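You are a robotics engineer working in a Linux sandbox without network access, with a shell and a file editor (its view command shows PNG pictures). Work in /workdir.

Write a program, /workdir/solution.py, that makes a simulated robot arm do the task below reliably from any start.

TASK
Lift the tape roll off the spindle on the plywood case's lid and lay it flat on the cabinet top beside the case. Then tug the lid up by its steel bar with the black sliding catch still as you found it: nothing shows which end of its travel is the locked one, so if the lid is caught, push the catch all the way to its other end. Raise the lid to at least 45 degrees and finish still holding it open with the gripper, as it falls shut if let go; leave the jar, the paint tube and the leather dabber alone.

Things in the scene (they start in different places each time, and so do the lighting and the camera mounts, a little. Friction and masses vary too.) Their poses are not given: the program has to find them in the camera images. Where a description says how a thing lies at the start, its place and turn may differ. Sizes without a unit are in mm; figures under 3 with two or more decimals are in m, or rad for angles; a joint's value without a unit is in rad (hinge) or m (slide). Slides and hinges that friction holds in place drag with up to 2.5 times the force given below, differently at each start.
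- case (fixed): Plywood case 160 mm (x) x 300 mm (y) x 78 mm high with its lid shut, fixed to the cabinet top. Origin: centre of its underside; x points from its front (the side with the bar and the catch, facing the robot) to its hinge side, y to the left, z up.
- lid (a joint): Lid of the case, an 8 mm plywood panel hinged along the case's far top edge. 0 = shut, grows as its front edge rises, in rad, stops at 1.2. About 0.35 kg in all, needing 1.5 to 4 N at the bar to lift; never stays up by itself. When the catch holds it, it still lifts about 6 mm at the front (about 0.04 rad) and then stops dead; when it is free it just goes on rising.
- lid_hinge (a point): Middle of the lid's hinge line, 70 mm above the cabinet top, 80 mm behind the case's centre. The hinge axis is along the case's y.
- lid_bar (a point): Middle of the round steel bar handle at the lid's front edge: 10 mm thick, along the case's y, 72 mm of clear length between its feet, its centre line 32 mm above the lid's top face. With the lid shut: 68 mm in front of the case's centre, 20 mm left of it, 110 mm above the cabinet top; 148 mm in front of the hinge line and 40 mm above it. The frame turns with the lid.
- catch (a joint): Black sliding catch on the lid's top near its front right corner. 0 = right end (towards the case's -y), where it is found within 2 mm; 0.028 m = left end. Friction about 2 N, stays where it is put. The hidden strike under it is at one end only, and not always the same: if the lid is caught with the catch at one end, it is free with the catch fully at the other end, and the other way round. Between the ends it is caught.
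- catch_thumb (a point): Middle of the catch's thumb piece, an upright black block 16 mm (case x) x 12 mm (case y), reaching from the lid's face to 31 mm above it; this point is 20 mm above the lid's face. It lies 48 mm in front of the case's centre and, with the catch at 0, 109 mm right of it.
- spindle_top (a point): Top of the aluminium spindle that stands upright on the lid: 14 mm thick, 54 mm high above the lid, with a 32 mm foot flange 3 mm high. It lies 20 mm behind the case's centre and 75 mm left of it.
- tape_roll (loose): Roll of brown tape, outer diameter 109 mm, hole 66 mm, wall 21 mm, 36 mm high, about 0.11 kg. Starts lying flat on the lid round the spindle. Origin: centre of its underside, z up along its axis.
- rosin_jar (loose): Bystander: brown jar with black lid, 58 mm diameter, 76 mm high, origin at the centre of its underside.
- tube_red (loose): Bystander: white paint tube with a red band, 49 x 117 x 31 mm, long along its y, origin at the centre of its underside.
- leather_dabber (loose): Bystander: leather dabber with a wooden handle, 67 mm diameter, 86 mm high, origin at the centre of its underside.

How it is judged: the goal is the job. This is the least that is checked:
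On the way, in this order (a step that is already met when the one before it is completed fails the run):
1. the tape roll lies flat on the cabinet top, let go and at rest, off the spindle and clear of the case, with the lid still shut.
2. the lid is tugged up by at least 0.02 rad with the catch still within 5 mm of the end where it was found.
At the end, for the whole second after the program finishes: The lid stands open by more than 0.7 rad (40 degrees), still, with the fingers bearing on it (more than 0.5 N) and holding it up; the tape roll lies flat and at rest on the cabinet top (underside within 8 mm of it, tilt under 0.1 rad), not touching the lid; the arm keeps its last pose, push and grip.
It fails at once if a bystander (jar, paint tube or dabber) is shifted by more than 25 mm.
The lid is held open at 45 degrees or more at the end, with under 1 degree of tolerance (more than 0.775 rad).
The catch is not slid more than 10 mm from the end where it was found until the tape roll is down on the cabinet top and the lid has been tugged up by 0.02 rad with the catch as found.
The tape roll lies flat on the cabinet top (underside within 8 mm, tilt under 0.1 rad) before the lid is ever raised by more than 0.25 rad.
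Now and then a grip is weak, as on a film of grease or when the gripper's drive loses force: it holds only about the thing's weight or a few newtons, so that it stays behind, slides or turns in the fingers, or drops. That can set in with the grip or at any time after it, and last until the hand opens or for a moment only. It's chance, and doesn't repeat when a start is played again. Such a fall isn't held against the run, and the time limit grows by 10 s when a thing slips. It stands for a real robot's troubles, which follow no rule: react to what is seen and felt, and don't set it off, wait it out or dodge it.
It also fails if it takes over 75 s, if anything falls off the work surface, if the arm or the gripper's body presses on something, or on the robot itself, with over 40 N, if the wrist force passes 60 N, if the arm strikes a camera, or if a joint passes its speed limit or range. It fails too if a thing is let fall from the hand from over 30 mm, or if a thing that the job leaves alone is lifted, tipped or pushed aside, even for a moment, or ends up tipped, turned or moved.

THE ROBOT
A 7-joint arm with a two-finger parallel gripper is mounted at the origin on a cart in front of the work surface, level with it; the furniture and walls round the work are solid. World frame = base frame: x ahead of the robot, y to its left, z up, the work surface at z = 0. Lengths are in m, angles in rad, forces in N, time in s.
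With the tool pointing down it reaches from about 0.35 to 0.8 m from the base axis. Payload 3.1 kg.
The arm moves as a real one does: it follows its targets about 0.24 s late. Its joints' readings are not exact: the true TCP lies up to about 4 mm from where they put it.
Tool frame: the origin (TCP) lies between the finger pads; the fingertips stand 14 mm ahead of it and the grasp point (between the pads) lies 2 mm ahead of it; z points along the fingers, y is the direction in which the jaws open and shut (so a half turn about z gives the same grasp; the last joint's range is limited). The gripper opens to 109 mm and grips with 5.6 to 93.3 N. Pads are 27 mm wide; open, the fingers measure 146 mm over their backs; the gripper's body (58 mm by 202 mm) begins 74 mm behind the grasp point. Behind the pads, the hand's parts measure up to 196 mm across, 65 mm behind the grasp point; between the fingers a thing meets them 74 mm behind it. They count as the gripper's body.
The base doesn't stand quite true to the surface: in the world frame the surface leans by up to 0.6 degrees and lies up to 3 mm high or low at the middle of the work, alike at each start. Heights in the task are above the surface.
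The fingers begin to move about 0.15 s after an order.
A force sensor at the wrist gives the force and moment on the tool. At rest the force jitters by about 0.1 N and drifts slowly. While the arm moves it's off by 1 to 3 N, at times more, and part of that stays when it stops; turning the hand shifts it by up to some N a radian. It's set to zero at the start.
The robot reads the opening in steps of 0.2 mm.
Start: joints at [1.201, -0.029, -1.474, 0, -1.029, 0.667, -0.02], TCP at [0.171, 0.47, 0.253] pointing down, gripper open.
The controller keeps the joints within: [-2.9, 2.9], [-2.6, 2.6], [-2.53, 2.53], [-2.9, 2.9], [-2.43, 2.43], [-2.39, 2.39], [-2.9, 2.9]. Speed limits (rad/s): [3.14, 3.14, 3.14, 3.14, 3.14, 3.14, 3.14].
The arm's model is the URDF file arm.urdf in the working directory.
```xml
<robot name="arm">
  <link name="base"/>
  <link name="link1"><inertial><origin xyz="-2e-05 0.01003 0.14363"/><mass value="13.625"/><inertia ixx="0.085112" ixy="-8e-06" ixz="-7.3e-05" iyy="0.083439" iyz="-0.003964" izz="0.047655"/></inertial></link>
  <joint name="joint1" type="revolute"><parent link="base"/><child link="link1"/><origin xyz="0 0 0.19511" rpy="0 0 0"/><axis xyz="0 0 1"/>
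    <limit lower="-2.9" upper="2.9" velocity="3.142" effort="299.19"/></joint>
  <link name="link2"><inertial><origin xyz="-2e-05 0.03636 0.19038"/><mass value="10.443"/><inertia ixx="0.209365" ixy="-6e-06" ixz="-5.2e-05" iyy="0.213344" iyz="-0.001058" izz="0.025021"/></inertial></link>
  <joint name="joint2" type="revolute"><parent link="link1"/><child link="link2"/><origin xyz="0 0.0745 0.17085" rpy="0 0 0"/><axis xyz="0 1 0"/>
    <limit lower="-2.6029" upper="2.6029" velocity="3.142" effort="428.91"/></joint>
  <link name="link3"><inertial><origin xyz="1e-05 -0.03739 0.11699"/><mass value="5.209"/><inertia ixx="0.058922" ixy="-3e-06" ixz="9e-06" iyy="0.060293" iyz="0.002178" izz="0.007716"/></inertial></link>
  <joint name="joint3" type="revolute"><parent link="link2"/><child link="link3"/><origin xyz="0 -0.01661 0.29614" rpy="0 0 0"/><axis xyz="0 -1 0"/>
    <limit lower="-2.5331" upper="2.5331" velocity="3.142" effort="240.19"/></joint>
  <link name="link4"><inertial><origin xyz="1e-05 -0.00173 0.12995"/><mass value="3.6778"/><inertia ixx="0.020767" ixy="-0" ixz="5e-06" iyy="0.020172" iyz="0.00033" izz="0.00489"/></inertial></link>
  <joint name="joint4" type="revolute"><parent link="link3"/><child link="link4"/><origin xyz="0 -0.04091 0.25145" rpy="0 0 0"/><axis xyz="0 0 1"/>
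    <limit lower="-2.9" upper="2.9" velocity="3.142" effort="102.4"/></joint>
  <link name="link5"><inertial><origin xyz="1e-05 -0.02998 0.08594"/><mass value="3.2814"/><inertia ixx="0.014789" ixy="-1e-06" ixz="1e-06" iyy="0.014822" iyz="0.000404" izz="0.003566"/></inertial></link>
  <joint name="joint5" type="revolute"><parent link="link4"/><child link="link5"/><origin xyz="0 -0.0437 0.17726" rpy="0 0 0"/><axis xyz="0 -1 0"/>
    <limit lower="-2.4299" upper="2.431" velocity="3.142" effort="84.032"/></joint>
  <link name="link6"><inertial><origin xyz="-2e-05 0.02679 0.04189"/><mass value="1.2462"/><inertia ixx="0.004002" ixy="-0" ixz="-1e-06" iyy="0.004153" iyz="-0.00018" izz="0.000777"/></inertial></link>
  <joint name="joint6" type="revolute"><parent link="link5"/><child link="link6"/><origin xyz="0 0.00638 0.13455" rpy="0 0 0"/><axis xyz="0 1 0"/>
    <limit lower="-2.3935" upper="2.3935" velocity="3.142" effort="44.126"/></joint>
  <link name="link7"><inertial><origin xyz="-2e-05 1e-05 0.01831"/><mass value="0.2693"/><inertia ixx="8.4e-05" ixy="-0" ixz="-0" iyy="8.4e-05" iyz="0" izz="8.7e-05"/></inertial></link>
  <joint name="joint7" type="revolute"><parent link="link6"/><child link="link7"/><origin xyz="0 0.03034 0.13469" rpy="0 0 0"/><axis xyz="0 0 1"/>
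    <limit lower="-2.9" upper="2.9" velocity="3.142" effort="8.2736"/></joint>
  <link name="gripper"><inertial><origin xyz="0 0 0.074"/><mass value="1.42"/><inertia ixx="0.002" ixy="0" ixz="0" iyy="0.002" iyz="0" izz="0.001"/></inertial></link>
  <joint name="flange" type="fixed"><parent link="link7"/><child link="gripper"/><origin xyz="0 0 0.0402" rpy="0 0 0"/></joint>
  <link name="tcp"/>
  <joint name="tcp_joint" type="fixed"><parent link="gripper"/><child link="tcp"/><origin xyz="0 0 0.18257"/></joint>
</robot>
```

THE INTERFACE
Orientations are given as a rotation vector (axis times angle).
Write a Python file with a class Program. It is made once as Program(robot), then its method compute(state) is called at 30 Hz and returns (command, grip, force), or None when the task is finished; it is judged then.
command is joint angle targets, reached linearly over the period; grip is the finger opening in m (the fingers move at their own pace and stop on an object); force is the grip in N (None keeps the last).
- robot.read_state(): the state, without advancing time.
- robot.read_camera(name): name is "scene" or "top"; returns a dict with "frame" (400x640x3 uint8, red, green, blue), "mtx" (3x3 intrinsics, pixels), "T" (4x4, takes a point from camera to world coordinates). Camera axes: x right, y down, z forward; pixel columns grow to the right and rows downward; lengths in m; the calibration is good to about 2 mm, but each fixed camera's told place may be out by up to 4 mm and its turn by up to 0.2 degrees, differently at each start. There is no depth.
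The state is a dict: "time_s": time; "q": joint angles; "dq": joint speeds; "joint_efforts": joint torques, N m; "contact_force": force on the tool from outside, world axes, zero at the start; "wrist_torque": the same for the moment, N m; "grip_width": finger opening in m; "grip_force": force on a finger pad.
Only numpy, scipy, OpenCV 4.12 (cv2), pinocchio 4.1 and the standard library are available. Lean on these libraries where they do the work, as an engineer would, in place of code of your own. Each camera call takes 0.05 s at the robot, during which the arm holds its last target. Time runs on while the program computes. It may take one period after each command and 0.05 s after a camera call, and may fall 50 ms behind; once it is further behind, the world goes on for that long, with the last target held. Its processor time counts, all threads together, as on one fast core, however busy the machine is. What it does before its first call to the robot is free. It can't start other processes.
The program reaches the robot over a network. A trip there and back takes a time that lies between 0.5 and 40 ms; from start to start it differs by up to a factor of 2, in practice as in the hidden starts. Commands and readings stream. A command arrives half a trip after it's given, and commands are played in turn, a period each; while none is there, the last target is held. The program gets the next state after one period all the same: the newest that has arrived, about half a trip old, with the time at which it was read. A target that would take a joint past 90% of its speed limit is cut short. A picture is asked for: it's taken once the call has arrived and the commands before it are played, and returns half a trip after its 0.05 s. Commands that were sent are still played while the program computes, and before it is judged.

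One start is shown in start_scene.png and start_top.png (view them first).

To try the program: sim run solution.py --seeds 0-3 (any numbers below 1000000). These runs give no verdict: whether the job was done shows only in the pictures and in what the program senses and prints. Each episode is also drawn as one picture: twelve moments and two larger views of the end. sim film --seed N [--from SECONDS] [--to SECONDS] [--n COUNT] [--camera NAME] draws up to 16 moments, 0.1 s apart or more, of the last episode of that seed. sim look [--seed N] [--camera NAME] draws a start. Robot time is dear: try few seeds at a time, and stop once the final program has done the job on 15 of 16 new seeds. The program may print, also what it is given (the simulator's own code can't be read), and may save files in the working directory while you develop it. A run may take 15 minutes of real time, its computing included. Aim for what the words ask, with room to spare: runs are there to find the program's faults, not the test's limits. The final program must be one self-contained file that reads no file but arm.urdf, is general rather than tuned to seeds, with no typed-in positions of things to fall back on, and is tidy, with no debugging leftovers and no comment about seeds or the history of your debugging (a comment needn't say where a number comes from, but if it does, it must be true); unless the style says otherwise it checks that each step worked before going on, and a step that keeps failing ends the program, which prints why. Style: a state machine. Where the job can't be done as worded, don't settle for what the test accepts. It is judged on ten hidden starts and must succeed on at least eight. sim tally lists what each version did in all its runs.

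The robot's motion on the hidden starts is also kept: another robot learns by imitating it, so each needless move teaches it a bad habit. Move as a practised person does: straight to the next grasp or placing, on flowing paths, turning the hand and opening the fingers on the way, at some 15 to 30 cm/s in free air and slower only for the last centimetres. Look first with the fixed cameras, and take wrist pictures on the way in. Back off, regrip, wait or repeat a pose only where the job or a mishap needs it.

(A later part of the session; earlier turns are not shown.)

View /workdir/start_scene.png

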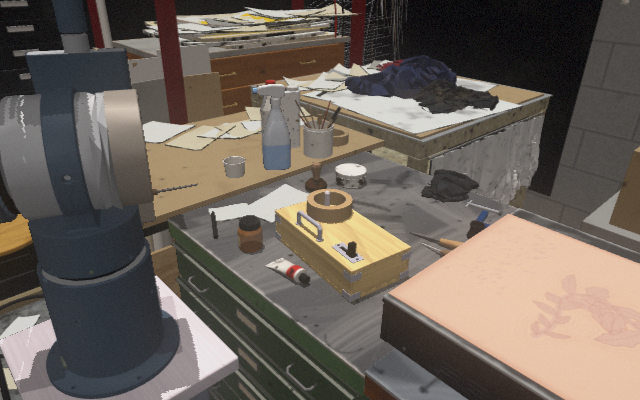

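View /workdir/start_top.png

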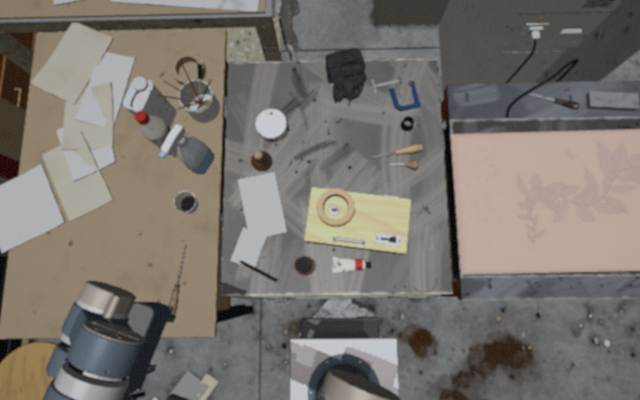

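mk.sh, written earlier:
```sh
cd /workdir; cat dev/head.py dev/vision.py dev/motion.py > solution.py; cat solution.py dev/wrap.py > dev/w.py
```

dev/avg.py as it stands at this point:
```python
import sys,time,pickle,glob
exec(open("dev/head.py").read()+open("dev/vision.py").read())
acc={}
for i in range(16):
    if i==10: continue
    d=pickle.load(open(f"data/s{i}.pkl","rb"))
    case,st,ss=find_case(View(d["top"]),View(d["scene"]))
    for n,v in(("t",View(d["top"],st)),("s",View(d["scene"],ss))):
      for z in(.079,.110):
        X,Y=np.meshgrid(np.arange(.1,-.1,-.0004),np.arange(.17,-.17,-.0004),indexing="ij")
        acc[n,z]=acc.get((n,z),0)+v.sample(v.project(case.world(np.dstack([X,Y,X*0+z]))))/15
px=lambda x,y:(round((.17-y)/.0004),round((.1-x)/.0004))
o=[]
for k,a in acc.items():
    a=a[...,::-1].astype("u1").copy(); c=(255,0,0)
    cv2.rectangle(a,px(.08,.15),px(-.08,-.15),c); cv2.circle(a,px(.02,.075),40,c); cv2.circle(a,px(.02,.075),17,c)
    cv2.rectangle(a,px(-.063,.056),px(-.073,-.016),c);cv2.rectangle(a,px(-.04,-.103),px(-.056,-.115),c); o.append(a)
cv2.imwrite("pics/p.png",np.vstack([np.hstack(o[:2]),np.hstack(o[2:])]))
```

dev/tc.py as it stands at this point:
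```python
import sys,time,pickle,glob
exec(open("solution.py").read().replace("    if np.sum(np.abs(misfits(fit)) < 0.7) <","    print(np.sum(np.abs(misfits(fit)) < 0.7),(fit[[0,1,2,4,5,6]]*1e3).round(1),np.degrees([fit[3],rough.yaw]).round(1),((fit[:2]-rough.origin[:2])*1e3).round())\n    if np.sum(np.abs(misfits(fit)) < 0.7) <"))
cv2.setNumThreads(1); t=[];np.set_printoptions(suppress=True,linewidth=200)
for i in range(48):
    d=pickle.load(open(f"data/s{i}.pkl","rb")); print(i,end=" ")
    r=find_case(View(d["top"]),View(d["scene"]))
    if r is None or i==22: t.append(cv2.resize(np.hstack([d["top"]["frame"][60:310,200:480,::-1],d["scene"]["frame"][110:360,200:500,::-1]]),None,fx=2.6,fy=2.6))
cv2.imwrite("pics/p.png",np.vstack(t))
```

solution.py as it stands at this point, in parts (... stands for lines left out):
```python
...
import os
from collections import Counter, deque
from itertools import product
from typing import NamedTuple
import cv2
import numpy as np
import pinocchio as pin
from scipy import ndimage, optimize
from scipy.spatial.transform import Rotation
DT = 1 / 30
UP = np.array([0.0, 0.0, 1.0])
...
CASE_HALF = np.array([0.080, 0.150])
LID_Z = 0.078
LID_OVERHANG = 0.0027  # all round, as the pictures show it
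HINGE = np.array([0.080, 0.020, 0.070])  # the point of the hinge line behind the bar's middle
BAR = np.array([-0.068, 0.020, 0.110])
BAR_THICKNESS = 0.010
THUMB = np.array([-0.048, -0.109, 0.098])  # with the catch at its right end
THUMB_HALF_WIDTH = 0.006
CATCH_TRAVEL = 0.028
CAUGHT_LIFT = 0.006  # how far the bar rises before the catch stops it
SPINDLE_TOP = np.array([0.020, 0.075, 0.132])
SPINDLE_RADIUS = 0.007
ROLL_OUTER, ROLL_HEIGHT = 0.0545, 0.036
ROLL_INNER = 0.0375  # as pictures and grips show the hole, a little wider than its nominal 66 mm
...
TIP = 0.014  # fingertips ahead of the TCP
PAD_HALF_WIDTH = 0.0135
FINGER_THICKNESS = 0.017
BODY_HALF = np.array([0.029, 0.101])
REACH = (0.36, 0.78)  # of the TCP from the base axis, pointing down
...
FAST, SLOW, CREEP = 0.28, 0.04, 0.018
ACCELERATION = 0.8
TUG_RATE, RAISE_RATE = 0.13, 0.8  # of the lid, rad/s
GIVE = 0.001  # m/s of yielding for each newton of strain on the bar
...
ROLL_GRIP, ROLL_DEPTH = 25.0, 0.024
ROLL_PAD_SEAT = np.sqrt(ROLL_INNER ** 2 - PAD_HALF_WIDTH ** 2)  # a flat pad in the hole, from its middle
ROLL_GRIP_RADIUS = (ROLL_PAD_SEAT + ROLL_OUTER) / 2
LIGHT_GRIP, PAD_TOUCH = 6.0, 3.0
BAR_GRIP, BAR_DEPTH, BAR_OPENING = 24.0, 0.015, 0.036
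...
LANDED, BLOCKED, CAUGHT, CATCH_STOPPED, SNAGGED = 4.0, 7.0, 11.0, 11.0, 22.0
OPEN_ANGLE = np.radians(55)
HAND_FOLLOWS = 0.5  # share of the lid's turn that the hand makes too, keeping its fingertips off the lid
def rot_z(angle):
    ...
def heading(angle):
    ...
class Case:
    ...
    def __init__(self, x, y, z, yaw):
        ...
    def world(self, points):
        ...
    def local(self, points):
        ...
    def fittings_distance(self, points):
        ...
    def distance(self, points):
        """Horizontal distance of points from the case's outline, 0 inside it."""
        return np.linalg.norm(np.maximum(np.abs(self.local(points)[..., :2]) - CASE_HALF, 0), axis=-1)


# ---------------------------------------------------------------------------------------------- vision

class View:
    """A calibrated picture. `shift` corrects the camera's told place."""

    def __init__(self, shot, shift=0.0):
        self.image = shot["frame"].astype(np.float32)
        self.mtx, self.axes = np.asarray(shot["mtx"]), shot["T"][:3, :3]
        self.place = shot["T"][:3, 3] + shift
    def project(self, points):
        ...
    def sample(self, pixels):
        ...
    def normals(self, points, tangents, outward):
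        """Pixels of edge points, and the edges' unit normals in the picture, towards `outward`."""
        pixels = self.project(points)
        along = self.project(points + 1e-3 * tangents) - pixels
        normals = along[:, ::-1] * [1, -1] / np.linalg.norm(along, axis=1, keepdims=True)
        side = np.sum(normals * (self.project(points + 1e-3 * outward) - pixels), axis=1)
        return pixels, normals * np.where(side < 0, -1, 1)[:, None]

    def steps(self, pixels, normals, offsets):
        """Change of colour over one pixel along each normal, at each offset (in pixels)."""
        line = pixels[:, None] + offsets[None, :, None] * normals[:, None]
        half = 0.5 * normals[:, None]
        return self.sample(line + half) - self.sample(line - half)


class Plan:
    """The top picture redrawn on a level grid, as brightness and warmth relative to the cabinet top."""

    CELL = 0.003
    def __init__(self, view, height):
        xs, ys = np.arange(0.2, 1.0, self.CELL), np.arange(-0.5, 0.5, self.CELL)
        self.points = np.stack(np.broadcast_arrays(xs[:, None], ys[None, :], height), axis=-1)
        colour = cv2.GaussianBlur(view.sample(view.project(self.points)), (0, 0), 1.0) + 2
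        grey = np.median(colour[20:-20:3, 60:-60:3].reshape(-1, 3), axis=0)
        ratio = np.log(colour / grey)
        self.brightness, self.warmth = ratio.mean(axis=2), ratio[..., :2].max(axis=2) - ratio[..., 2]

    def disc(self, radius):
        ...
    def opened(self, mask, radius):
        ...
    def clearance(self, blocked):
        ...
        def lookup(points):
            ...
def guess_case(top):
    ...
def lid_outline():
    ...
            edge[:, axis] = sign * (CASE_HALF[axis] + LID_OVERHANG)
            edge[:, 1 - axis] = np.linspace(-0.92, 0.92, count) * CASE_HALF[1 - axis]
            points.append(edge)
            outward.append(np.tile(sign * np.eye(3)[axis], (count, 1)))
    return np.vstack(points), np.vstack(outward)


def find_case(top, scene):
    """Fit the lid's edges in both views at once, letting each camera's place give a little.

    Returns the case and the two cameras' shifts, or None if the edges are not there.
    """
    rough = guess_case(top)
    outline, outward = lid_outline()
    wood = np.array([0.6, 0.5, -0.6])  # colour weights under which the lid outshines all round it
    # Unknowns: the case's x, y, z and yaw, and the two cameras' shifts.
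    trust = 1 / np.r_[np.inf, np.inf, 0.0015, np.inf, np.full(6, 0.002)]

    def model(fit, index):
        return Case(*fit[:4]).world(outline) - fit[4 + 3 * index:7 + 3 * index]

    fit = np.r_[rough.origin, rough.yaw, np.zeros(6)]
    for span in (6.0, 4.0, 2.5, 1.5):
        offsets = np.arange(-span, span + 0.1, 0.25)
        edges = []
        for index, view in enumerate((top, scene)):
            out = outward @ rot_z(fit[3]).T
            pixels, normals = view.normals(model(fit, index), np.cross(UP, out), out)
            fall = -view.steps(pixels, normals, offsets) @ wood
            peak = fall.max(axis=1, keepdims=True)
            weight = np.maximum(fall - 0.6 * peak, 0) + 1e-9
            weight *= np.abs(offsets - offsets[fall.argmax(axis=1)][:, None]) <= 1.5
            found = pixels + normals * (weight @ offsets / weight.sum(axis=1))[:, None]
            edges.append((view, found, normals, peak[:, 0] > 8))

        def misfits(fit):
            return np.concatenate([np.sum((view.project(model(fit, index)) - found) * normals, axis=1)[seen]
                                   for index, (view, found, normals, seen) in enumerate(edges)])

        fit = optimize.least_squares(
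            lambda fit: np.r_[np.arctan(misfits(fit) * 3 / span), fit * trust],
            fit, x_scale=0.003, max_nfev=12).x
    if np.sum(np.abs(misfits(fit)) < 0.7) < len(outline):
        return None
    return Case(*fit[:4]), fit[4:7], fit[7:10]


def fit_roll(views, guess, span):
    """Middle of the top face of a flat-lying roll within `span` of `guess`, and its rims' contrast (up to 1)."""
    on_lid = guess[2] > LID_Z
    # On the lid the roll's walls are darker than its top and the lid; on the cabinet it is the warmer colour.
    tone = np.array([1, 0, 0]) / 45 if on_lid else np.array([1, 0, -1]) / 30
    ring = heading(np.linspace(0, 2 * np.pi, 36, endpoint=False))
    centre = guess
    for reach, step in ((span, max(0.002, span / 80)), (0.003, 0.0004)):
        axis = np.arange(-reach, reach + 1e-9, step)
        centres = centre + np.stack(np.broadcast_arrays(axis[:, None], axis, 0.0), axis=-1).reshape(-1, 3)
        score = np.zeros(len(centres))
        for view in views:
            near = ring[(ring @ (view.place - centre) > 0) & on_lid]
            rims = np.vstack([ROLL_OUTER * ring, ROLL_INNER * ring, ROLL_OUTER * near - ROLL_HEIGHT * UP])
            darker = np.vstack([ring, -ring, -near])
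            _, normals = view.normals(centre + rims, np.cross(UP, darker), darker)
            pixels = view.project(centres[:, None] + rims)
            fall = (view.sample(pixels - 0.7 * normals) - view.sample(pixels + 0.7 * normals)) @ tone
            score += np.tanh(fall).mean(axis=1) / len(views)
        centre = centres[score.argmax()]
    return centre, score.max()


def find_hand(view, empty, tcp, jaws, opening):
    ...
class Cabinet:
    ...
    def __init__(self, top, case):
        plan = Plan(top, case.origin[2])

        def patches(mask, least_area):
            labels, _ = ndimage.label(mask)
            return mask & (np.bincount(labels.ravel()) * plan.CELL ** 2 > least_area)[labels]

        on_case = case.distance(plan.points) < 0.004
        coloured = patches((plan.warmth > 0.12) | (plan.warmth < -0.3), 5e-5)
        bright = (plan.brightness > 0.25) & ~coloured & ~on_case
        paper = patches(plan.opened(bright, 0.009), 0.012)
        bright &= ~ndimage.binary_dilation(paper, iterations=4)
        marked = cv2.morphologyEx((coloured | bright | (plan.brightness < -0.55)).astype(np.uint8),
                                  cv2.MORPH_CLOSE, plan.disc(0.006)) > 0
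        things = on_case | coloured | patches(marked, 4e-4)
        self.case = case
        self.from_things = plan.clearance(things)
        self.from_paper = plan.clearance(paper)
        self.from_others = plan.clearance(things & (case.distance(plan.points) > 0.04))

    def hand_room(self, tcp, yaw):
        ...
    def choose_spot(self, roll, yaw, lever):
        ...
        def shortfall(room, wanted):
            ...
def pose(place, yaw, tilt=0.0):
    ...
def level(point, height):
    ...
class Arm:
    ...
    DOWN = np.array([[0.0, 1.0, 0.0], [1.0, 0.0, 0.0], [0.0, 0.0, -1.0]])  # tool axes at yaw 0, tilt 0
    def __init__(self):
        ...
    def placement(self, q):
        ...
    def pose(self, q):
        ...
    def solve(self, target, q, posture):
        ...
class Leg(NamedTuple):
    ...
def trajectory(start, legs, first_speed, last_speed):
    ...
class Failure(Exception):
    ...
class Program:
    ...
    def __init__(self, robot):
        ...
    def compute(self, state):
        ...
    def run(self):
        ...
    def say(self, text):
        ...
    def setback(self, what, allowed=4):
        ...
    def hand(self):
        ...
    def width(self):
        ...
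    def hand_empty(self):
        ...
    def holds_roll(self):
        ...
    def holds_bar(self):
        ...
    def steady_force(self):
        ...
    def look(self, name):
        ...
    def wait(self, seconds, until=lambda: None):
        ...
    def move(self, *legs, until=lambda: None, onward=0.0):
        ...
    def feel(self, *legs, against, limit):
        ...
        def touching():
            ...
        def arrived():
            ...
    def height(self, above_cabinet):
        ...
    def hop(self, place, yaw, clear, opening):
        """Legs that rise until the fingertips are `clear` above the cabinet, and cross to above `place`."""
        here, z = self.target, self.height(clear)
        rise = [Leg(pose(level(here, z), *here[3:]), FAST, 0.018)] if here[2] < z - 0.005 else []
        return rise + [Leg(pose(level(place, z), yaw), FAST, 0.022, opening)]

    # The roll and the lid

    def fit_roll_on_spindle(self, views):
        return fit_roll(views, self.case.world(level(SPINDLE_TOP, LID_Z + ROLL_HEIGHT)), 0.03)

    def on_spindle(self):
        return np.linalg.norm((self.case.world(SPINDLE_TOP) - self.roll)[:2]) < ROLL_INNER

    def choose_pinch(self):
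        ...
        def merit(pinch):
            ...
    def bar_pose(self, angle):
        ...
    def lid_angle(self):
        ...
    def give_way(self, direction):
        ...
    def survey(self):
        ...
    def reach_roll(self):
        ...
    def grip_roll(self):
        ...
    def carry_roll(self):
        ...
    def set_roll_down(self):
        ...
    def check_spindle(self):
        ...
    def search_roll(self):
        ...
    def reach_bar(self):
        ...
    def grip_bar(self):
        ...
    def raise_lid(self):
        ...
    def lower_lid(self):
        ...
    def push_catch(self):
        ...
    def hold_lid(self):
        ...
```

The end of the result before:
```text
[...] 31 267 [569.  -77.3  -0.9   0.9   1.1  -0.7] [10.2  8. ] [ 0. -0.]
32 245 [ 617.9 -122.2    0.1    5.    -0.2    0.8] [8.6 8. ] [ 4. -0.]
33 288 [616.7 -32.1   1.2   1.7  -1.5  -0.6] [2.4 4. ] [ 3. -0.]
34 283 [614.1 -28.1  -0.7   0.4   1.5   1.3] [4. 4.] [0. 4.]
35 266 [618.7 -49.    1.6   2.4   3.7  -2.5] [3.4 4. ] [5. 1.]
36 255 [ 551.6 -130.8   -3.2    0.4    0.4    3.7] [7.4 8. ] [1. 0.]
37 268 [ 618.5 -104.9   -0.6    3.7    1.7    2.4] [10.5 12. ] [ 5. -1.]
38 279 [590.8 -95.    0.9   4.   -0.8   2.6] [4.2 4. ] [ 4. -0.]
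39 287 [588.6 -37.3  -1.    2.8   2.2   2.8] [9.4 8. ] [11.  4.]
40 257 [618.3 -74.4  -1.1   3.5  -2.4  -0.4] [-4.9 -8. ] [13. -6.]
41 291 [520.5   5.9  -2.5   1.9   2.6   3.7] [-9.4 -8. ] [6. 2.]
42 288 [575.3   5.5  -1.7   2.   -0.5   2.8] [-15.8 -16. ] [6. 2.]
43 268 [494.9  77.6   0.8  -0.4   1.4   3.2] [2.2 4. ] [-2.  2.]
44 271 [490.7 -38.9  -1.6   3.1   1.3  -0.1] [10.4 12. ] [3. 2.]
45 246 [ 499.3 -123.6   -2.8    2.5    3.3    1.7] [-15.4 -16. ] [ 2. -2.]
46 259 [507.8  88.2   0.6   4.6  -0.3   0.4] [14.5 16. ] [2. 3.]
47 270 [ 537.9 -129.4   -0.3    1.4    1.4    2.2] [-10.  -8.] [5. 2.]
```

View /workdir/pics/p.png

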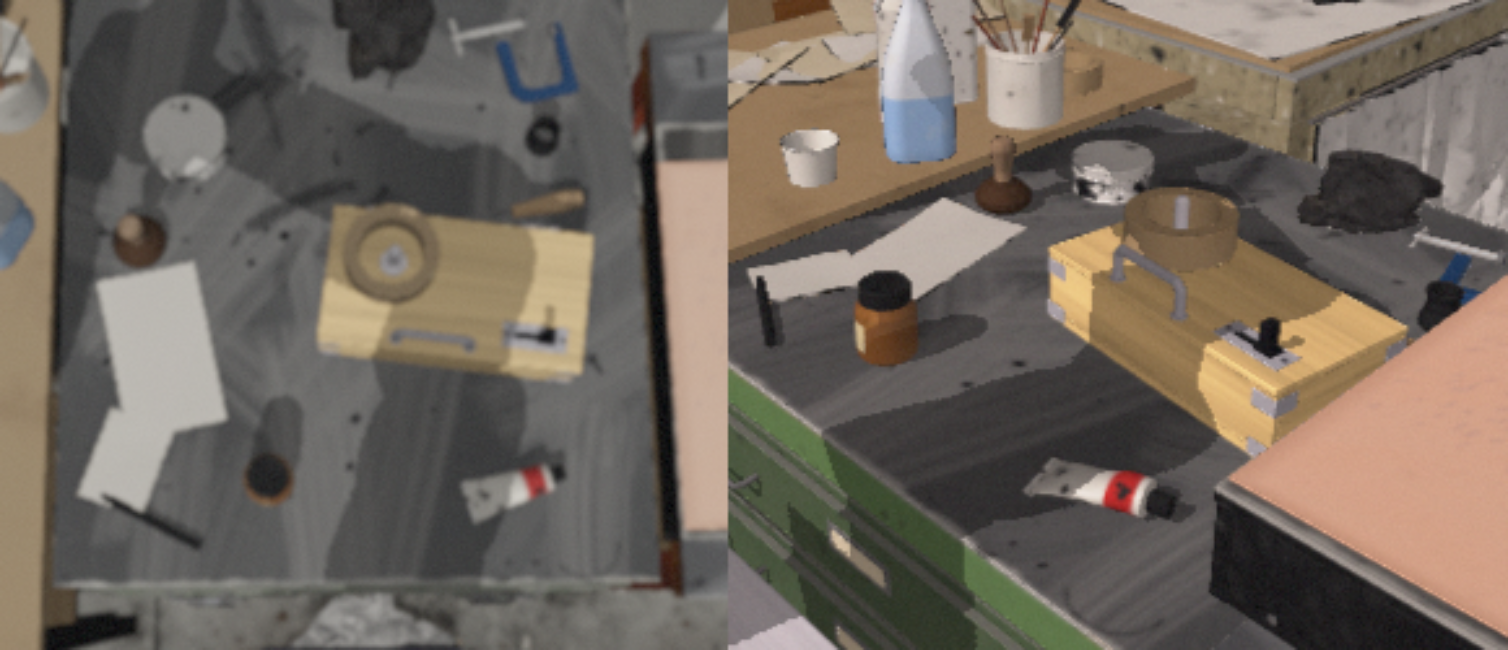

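```bash
cd /workdir; python - <<'E'
s=open("dev/vision.py").read()
def rep(a,b):
    global s
    assert a in s,a
    s=s.replace(a,b)
rep('''    def steps(self, pixels, normals, offsets):
        """Change of colour over one pixel along each normal, at each offset (in pixels)."""
        line = pixels[:, None] + offsets[None, :, None] * normals[:, None]
        half = 0.5 * normals[:, None]
        return self.sample(line + half) - self.sample(line - half)
''','''    def edges(self, pixels, normals, span, tone):
        """Where `tone` falls most steeply within `span` pixels along each normal, and by how much."""
        offsets = np.arange(-span, span + 0.1, 0.25)
        line = pixels[:, None] + offsets[None, :, None] * normals[:, None]
        fall = tone(self.sample(line - 0.5 * normals[:, None])) - tone(self.sample(line + 0.5 * normals[:, None]))
        peak = fall.max(axis=1)
        weight = np.maximum(fall - 0.6 * peak[:, None], 0) + 1e-9
        weight *= np.abs(offsets - offsets[fall.argmax(axis=1)][:, None]) <= 1.5
        return pixels + normals * (weight @ offsets / weight.sum(axis=1))[:, None], peak
''')
rep('''class View:''','''def warmth(colour):
    """How yellow or brown a colour is, much the same in light and in shade."""
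    return np.log((colour[..., :2].max(axis=-1) + 2) / (colour[..., 2] + 2))


def lit_wood(colour):
    """A tone in which the lid outshines both the case's sides and whatever lies round it."""
    return colour @ np.array([0.6, 0.5, -0.6]) / 200


class View:''')
a=s.index("def find_case("); b=s.index("def fit_roll")
s=s[:a]+'''def find_case(top, scene):
    """Fit the case's edges in both views at once, letting each camera's place give a little.

    Its silhouette, which any lighting shows, leads to the sharper edges of the lid.
    Returns the case and the two cameras' shifts, or None if the edges are not there.
    """
    rough = guess_case(top)
    lid, outward = lid_outline()
    foot = (lid - LID_OVERHANG * outward) * [1, 1, 0]
    # Unknowns: the case's x, y, z and yaw, and the two cameras' shifts.
    fit = np.r_[rough.origin, rough.yaw, np.zeros(6)]
    trust = 1 / np.r_[np.inf, np.inf, 0.0015, np.inf, np.full(6, 0.002)]

    def placed(fit, index, points):
        return Case(*fit[:4]).world(points) - fit[4 + 3 * index:7 + 3 * index]

    for tone, span in ((warmth, 6.0), (warmth, 3.0), (lit_wood, 2.0), (lit_wood, 1.5)):
        edges = []
        for index, view in enumerate((top, scene)):
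            facing = np.sum((rough.local(view.place) - lid) * outward, axis=1) > 0.05
            points = np.where(facing[:, None], foot, lid) if tone is warmth else lid
            out = outward @ rot_z(fit[3]).T
            pixels, normals = view.normals(placed(fit, index, points), np.cross(UP, out), out)
            found, strength = view.edges(pixels, normals, span, tone)
            seen = strength > 0.04
            edges.append((view, points[seen], found[seen], normals[seen]))

        def misfits(fit):
            return np.concatenate([np.sum((view.project(placed(fit, index, points)) - found) * normals, axis=1)
                                   for index, (view, points, found, normals) in enumerate(edges)])

        fit = optimize.least_squares(lambda fit: np.r_[np.arctan(misfits(fit) * 3 / span), fit * trust],
                                     fit, x_scale=0.003, max_nfev=12).x
    if np.sum(np.abs(misfits(fit)) < 0.7) < 0.75 * len(lid):
        return None
    return Case(*fit[:4]), fit[4:7], fit[7:10]


'''+s[b:]
rep('''        colour = cv2.GaussianBlur(view.sample(view.project(self.points)), (0, 0), 1.0) + 2
''','''        colour = cv2.GaussianBlur(view.sample(view.project(self.points)), (0, 0), 1.0)
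''')
rep('''        ratio = np.log(colour / grey)
        self.brightness, self.warmth = ratio.mean(axis=2), ratio[..., :2].max(axis=2) - ratio[..., 2]
''','''        self.brightness = np.log((colour + 2) / (grey + 2)).mean(axis=2)
        self.warmth = warmth(colour) - warmth(grey)
''')
rep('''        bright = (plan.brightness > 0.25) & ~coloured & ~on_case
        paper = patches(plan.opened(bright, 0.009), 0.012)
        bright &= ~ndimage.binary_dilation(paper, iterations=4)
        marked = cv2.morphologyEx((coloured | bright | (plan.brightness < -0.55)).astype(np.uint8),
                                  cv2.MORPH_CLOSE, plan.disc(0.006)) > 0
''','''        paper = patches(plan.opened((plan.brightness > 0.25) & ~coloured & ~on_case, 0.009), 0.012)
        # Grey things are told from broad shadows by how they stand out from what lies close round them.
        bright = (cv2.morphologyEx(plan.brightness, cv2.MORPH_TOPHAT, plan.disc(0.033)) > 0.5) & (plan.brightness > 0.1)
        bright = (bright | (plan.brightness > 0.35)) & ~ndimage.binary_dilation(paper, iterations=4)
        dark = (cv2.morphologyEx(plan.brightness, cv2.MORPH_BLACKHAT, plan.disc(0.033)) > 0.4) & (plan.brightness < -0.5)
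        marked = cv2.morphologyEx((coloured | bright | dark).astype(np.uint8), cv2.MORPH_CLOSE, plan.disc(0.006)) > 0
''')
open("dev/vision.py","w").write(s)
E
sh dev/mk.sh; OPENBLAS_NUM_THREADS=1 python dev/tc.py | cut -c1-70 | paste - -
cat > dev/ts4.py <<'E'
import sys,pickle,time,glob
src=open("solution.py").read(); exec(src); cv2.setNumThreads(1)
def fr(views,guess,span,mode,scale):
    ring = heading(np.linspace(0, 2 * np.pi, 36, endpoint=False)); centre=guess
    for reach, step in ((span, 0.002), (0.003, 0.0004)):
        axis = np.arange(-reach, reach + 1e-9, step)
        centres = centre + np.stack(np.broadcast_arrays(axis[:, None], axis, 0.0), axis=-1).reshape(-1, 3)
        score=0
        for view in views:
            s=view.place-centre; s[2]=0; s/=np.linalg.norm(s); f=ring@s
            near=ring[f>0]; far=ring[f<=0]; side=np.cross(UP,s)
            if mode=="lit":
                rims=np.vstack([ROLL_OUTER*ring,ROLL_INNER*ring,ROLL_OUTER*near-ROLL_HEIGHT*UP]); dk=np.vstack([ring,-ring,-near])
                _,n=view.normals(centre+rims,np.cross(UP,dk),dk); px=view.project(centres[:,None]+rims)
                score=score+np.tanh((view.sample(px-.7*n)-view.sample(px+.7*n))[...,0]/45).mean(1)/len(views); continue
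            rims=[ROLL_OUTER*far,ROLL_OUTER*near-ROLL_HEIGHT*UP]; dk=[far,near]; tg=[np.cross(UP,far),np.cross(UP,near)]
            if view.axes[2,2]<-.8:
                rims+=[ROLL_INNER*near,ROLL_INNER*far-ROLL_HEIGHT*UP]; dk+=[-near,-far]; tg+=[np.cross(UP,near),np.cross(UP,far)]
            else:
                for k in(-1,1):
                    rims.append(k*ROLL_OUTER*side-np.outer(np.linspace(.003,.033,9),UP)); dk.append(np.tile(k*side,(9,1))); tg.append(np.tile(UP,(9,1)))
            rims,dk,tg=map(np.vstack,(rims,dk,tg))
            _,n=view.normals(centre+rims,tg,dk); px=view.project(centres[:,None]+rims)
            a,b=view.sample(px-.7*n),view.sample(px+.7*n)
            score=score+np.tanh(np.linalg.norm(a-b,axis=2)/scale).mean(1)/len(views)
        centre=centres[score.argmax()]
    return centre,score.max()
f=lambda r,g:"%5.1f %5.1f (%.2f)"%(*((r[0]-g)[:2]*1e3),r[1])
for i in list(range(0,48,3))+[16,22]:
    d=pickle.load(open(f"data/s{i}.pkl","rb")); case,st,ss=find_case(View(d["top"]),View(d["scene"])); V=[View(d["top"],st),View(d["scene"],ss)]
    g=case.world(level(SPINDLE_TOP,.114)); print(i,f(fr(V,g,.02,"lit",0),g),"|",*[f(fr(v,g,.02,"sil",30),g) for v in(V,V[:1],V[1:])])
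for fn in sorted(glob.glob("data/log*")):
    L,S,org,yaw,sh=pickle.load(open(fn,"rb")); g=Case(*org,yaw).world(level(SPINDLE_TOP,.114)); V=[View(c,sh[n]) for n,c,_ in S if n=="scene"]
    print(fn[-7:],f(fr(V[:1],g,.03,"lit",0),g),"|",*[f(fr([v],g,.03,"sil",30),g) for v in V[1:]])
E
OPENBLAS_NUM_THREADS=1 python dev/ts4.py
```

```text
0 292 [ 563.6 -119.2   -0.     1.3    1.8   -0.5] [2.2 4. ] [4. 3.]	1 284 [592.4  -3.    0.1   3.4  -1.4  -0.1] [11.3 12. ] [5. 2.]
2 288 [579.5 -41.4   1.   -1.3   2.7  -3. ] [-13.3 -12. ] [ 2. -0.]	3 277 [499.7 -68.   -1.4   0.6   3.7   2.2] [-5. -4.] [ 3. -0.]
4 287 [623.   16.   -1.2   2.3   2.3   2.9] [-13.8 -16. ] [9. 3.]	5 266 [567.   49.9  -1.3   1.2   1.6   3.7] [-6.6 -8. ] [7. 1.]
6 281 [606.4  29.5  -0.2   1.3   3.2   2.3] [-2.5 -4. ] [1. 8.]	7 293 [490.8 -55.6  -2.1   0.5   1.8   1.8] [-7.9 -8. ] [3. 3.]
8 278 [491.2 -31.1  -0.3   1.4   1.6   3.1] [3.8 4. ] [3. 1.]	9 283 [615.7 -89.8   0.3  -1.6   2.3   0.9] [6.8 8. ] [2. 5.]
10 286 [ 618.5 -100.6    0.8    1.2    0.6    1.6] [ -9. -12.] [ 5. -6	11 249 [497.8  33.9  -2.    3.7   3.7   0.7] [-14.8 -16. ] [10.  3.]
12 286 [561.3 -46.3  -1.6   2.9   0.5   0.9] [-27.8 -28. ] [10. -5.]	13 285 [ 571.5 -118.5   -0.6    0.7    2.8    1. ] [4.7 4. ] [2. 4.]
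14 283 [610.6 -77.    0.3   2.2   1.1  -0.3] [9.3 8. ] [6. 0.]	15 275 [ 571.5 -100.9   -2.1    3.1   -0.9    3.1] [-30.6 -32. ] [12. 
16 263 [569.7 -40.   -0.3   1.7   2.5   1.6] [-3.7 -4. ] [1. 1.]	17 274 [545.3  39.1   0.2  -0.    3.2   3.3] [5.1 4. ] [3. 8.]
18 290 [621.4 -58.2  -0.7   1.8   0.7   1.4] [2.3 4. ] [7. 1.]	19 290 [585.3 -70.6  -0.7  -0.5   2.7  -2.8] [4.8 4. ] [-2.  6.]
20 227 [609.2 -80.3   0.7   2.    0.1   2.3] [-6.8 -8. ] [ 4. -3.]	21 277 [614.7  74.3   0.2  -0.8   0.8  -0.6] [-14.9 -16. ] [ 1. -2.]
22 209 [615.7 -98.8   0.1   1.2   2.1   1.7] [-7.8 -8. ] [11. -4.]	23 291 [612.1 -79.4  -1.2   1.6   1.8   0.7] [-4.5 -4. ] [ 7. -2.]
24 280 [568.  -26.7   0.3   4.4  -0.1  -0.1] [-13.1 -12. ] [ 8. -4.]	25 293 [620.  -40.2  -0.    3.4   1.3   2.1] [1. 0.] [6. 1.]
26 285 [530.8  -4.3  -1.1   1.7   4.    1.9] [0.2 0. ] [7. 1.]	27 286 [603.3 -42.5   0.4   0.4   5.7   1.8] [3. 4.] [7. 7.]
28 250 [588.6 -82.2  -1.5   0.4   0.6   1. ] [3.6 4. ] [2. 4.]	29 289 [597.8 -91.3  -1.    0.7   0.8  -0.8] [7.1 4. ] [11. -5.]
30 273 [500.  -62.8  -2.2   1.8   0.    1.8] [7.5 8. ] [ 3. -4.]	31 268 [569.  -77.3  -0.9   0.9   1.1  -0.7] [10.2  8. ] [ 0. -0.]
32 243 [ 617.9 -122.3    0.1    5.    -0.2    0.7] [8.6 8. ] [ 4. -0.]	33 287 [616.7 -32.1   1.2   1.7  -1.5  -0.6] [2.4 4. ] [ 3. -0.]
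34 284 [614.1 -28.1  -0.7   0.4   1.5   1.3] [4. 4.] [0. 4.]	35 266 [618.7 -49.    1.6   2.4   3.7  -2.4] [3.4 4. ] [5. 1.]
36 256 [ 551.5 -130.9   -3.1    0.3    0.4    3.8] [7.4 8. ] [1. 0.]	37 269 [ 618.5 -104.9   -0.6    3.7    1.7    2.4] [10.5 12. ] [ 5. -1
38 279 [590.8 -95.    0.9   4.   -0.8   2.6] [4.2 4. ] [ 4. -0.]	39 287 [588.6 -37.3  -1.    2.8   2.2   2.8] [9.4 8. ] [11.  4.]
40 259 [618.3 -74.4  -1.1   3.5  -2.4  -0.4] [-4.9 -8. ] [13. -6.]	41 291 [520.5   5.9  -2.5   1.9   2.6   3.7] [-9.4 -8. ] [6. 2.]
42 287 [575.3   5.5  -1.7   2.   -0.5   2.8] [-15.8 -16. ] [6. 2.]	43 269 [494.9  77.6   0.8  -0.4   1.4   3.2] [2.2 4. ] [-2.  2.]
44 271 [490.7 -38.9  -1.6   3.1   1.3  -0.1] [10.4 12. ] [3. 2.]	45 245 [ 499.3 -123.6   -2.8    2.5    3.3    1.7] [-15.4 -16. ] [ 2. 
46 258 [507.8  88.3   0.6   4.6  -0.3   0.4] [14.5 16. ] [2. 3.]	47 270 [ 537.9 -129.4   -0.3    1.4    1.4    2.2] [-10.  -8.] [5. 2.]
0  -3.4   2.2 (0.51) |  -3.8   2.2 (0.80)  -4.2   2.6 (0.71)  -3.0   1.8 (0.89)
3   3.4   3.0 (0.49) |   1.4   3.0 (0.79)   1.8   3.0 (0.63)   1.0   1.4 (0.96)
6   6.2   3.8 (0.53) |   5.4   3.0 (0.77)  16.6   5.4 (0.59)   7.0   3.8 (0.98)
9   3.4   6.2 (0.63) |   3.0   5.4 (0.86)   2.2   4.2 (0.77)   4.6   7.0 (0.97)
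12  -1.0   1.4 (0.57) |  -1.8   1.4 (0.85)  -1.4   1.0 (0.72)  -1.4   1.8 (0.98)
15   3.4  -4.6 (0.62) |   6.6  -2.2 (0.79)   2.2  -9.0 (0.66)   5.0  -2.6 (0.97)
18  -3.8   3.0 (0.61) |  -4.6   3.0 (0.84)  -4.2   3.0 (0.73)  -1.4   4.2 (0.97)
21  -2.2  -1.0 (0.45) |  -3.0  -1.8 (0.88)  -3.0  -1.8 (0.80)   2.6   1.4 (0.96)
24   0.6  -3.4 (0.56) |  -0.2  -5.0 (0.80)  -7.4  11.4 (0.74)   1.4  -3.4 (0.94)
27   5.0   2.6 (0.56) |   4.6   3.0 (0.83)   3.8   3.4 (0.71)   8.2   5.0 (0.96)
30   0.2  -1.8 (0.46) |  -0.2  -4.2 (0.73)   7.8  -2.2 (0.57)   2.6  -0.6 (0.94)
33   1.8   5.4 (0.54) |   1.0   4.2 (0.81)   1.0   3.8 (0.71)   3.0   7.0 (0.94)
36   4.6  -2.6 (0.54) |   5.8  -1.4 (0.76)  12.6  -8.2 (0.60)   4.6  -2.6 (0.95)
39  -2.6  -1.0 (0.54) |  -3.0  -1.8 (0.86)  -4.2  -1.8 (0.76)  -0.2   0.2 (0.97)
42   2.2   1.4 (0.57) |   1.8   0.6 (0.80)   1.8   0.2 (0.63)   4.6   3.4 (0.97)
45  -5.0  -1.8 (0.48) |  -6.2  -0.6 (0.69)   1.8  -6.6 (0.60)  -6.6  -2.2 (0.92)
16   1.0  -1.0 (0.14) |  -1.0  -0.2 (0.72)  -1.4  -1.0 (0.73)  -0.2   0.6 (0.72)
22   5.4   3.0 (0.11) |   3.8   3.8 (0.71)   4.2   3.8 (0.74)   9.4   6.6 (0.69)
490.pkl   3.0   2.2 (0.84) |   2.6   2.2 (0.81)
494.pkl  -2.6  -3.0 (0.67) |  -1.0  -2.2 (0.86) -29.0  33.0 (0.53) -29.0  33.0 (0.51)
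498.pkl   3.4   2.6 (0.80) |   5.4   4.2 (0.76)
559.pkl  -0.2   2.2 (0.89) |  -0.6   1.8 (0.89) -29.4  -3.8 (0.45) -29.4  -3.8 (0.47)
563.pkl  -3.0   2.2 (0.79) |  -2.2   2.6 (0.77)
566.pkl   7.4   5.4 (0.87) |   5.8   3.8 (0.90)   6.2   4.2 (0.91)   5.8   4.2 (0.90)
569.pkl   5.0  -3.4 (0.92) |   5.4  -3.0 (0.91)
571.pkl   1.4   4.2 (0.83) |   3.0   5.0 (0.80)   6.6 -21.8 (0.41)   6.2  24.2 (0.43)
579.pkl   4.2   0.2 (0.79) |   4.2  -0.2 (0.84) -33.0 -19.8 (0.48)
593.pkl   5.0   0.2 (0.79) |   5.0   1.0 (0.71)
605.pkl   7.8   5.0 (0.70) |   6.6   3.0 (0.90)
610.pkl   5.4   1.4 (0.72) |   6.2   1.0 (0.79)  16.2 -13.0 (0.42)   7.8 -11.8 (0.43)
617.pkl   5.0   8.2 (0.88) |   4.6   8.6 (0.96)  -1.0  12.6 (0.98)  -1.0  12.6 (0.97)
619.pkl   5.4   4.6 (0.69) |   7.8   6.2 (0.78)  -5.0  -4.6 (0.46) -11.8   4.6 (0.45)
621.pkl   6.6   5.8 (0.77) |   7.0   5.8 (0.83)
```

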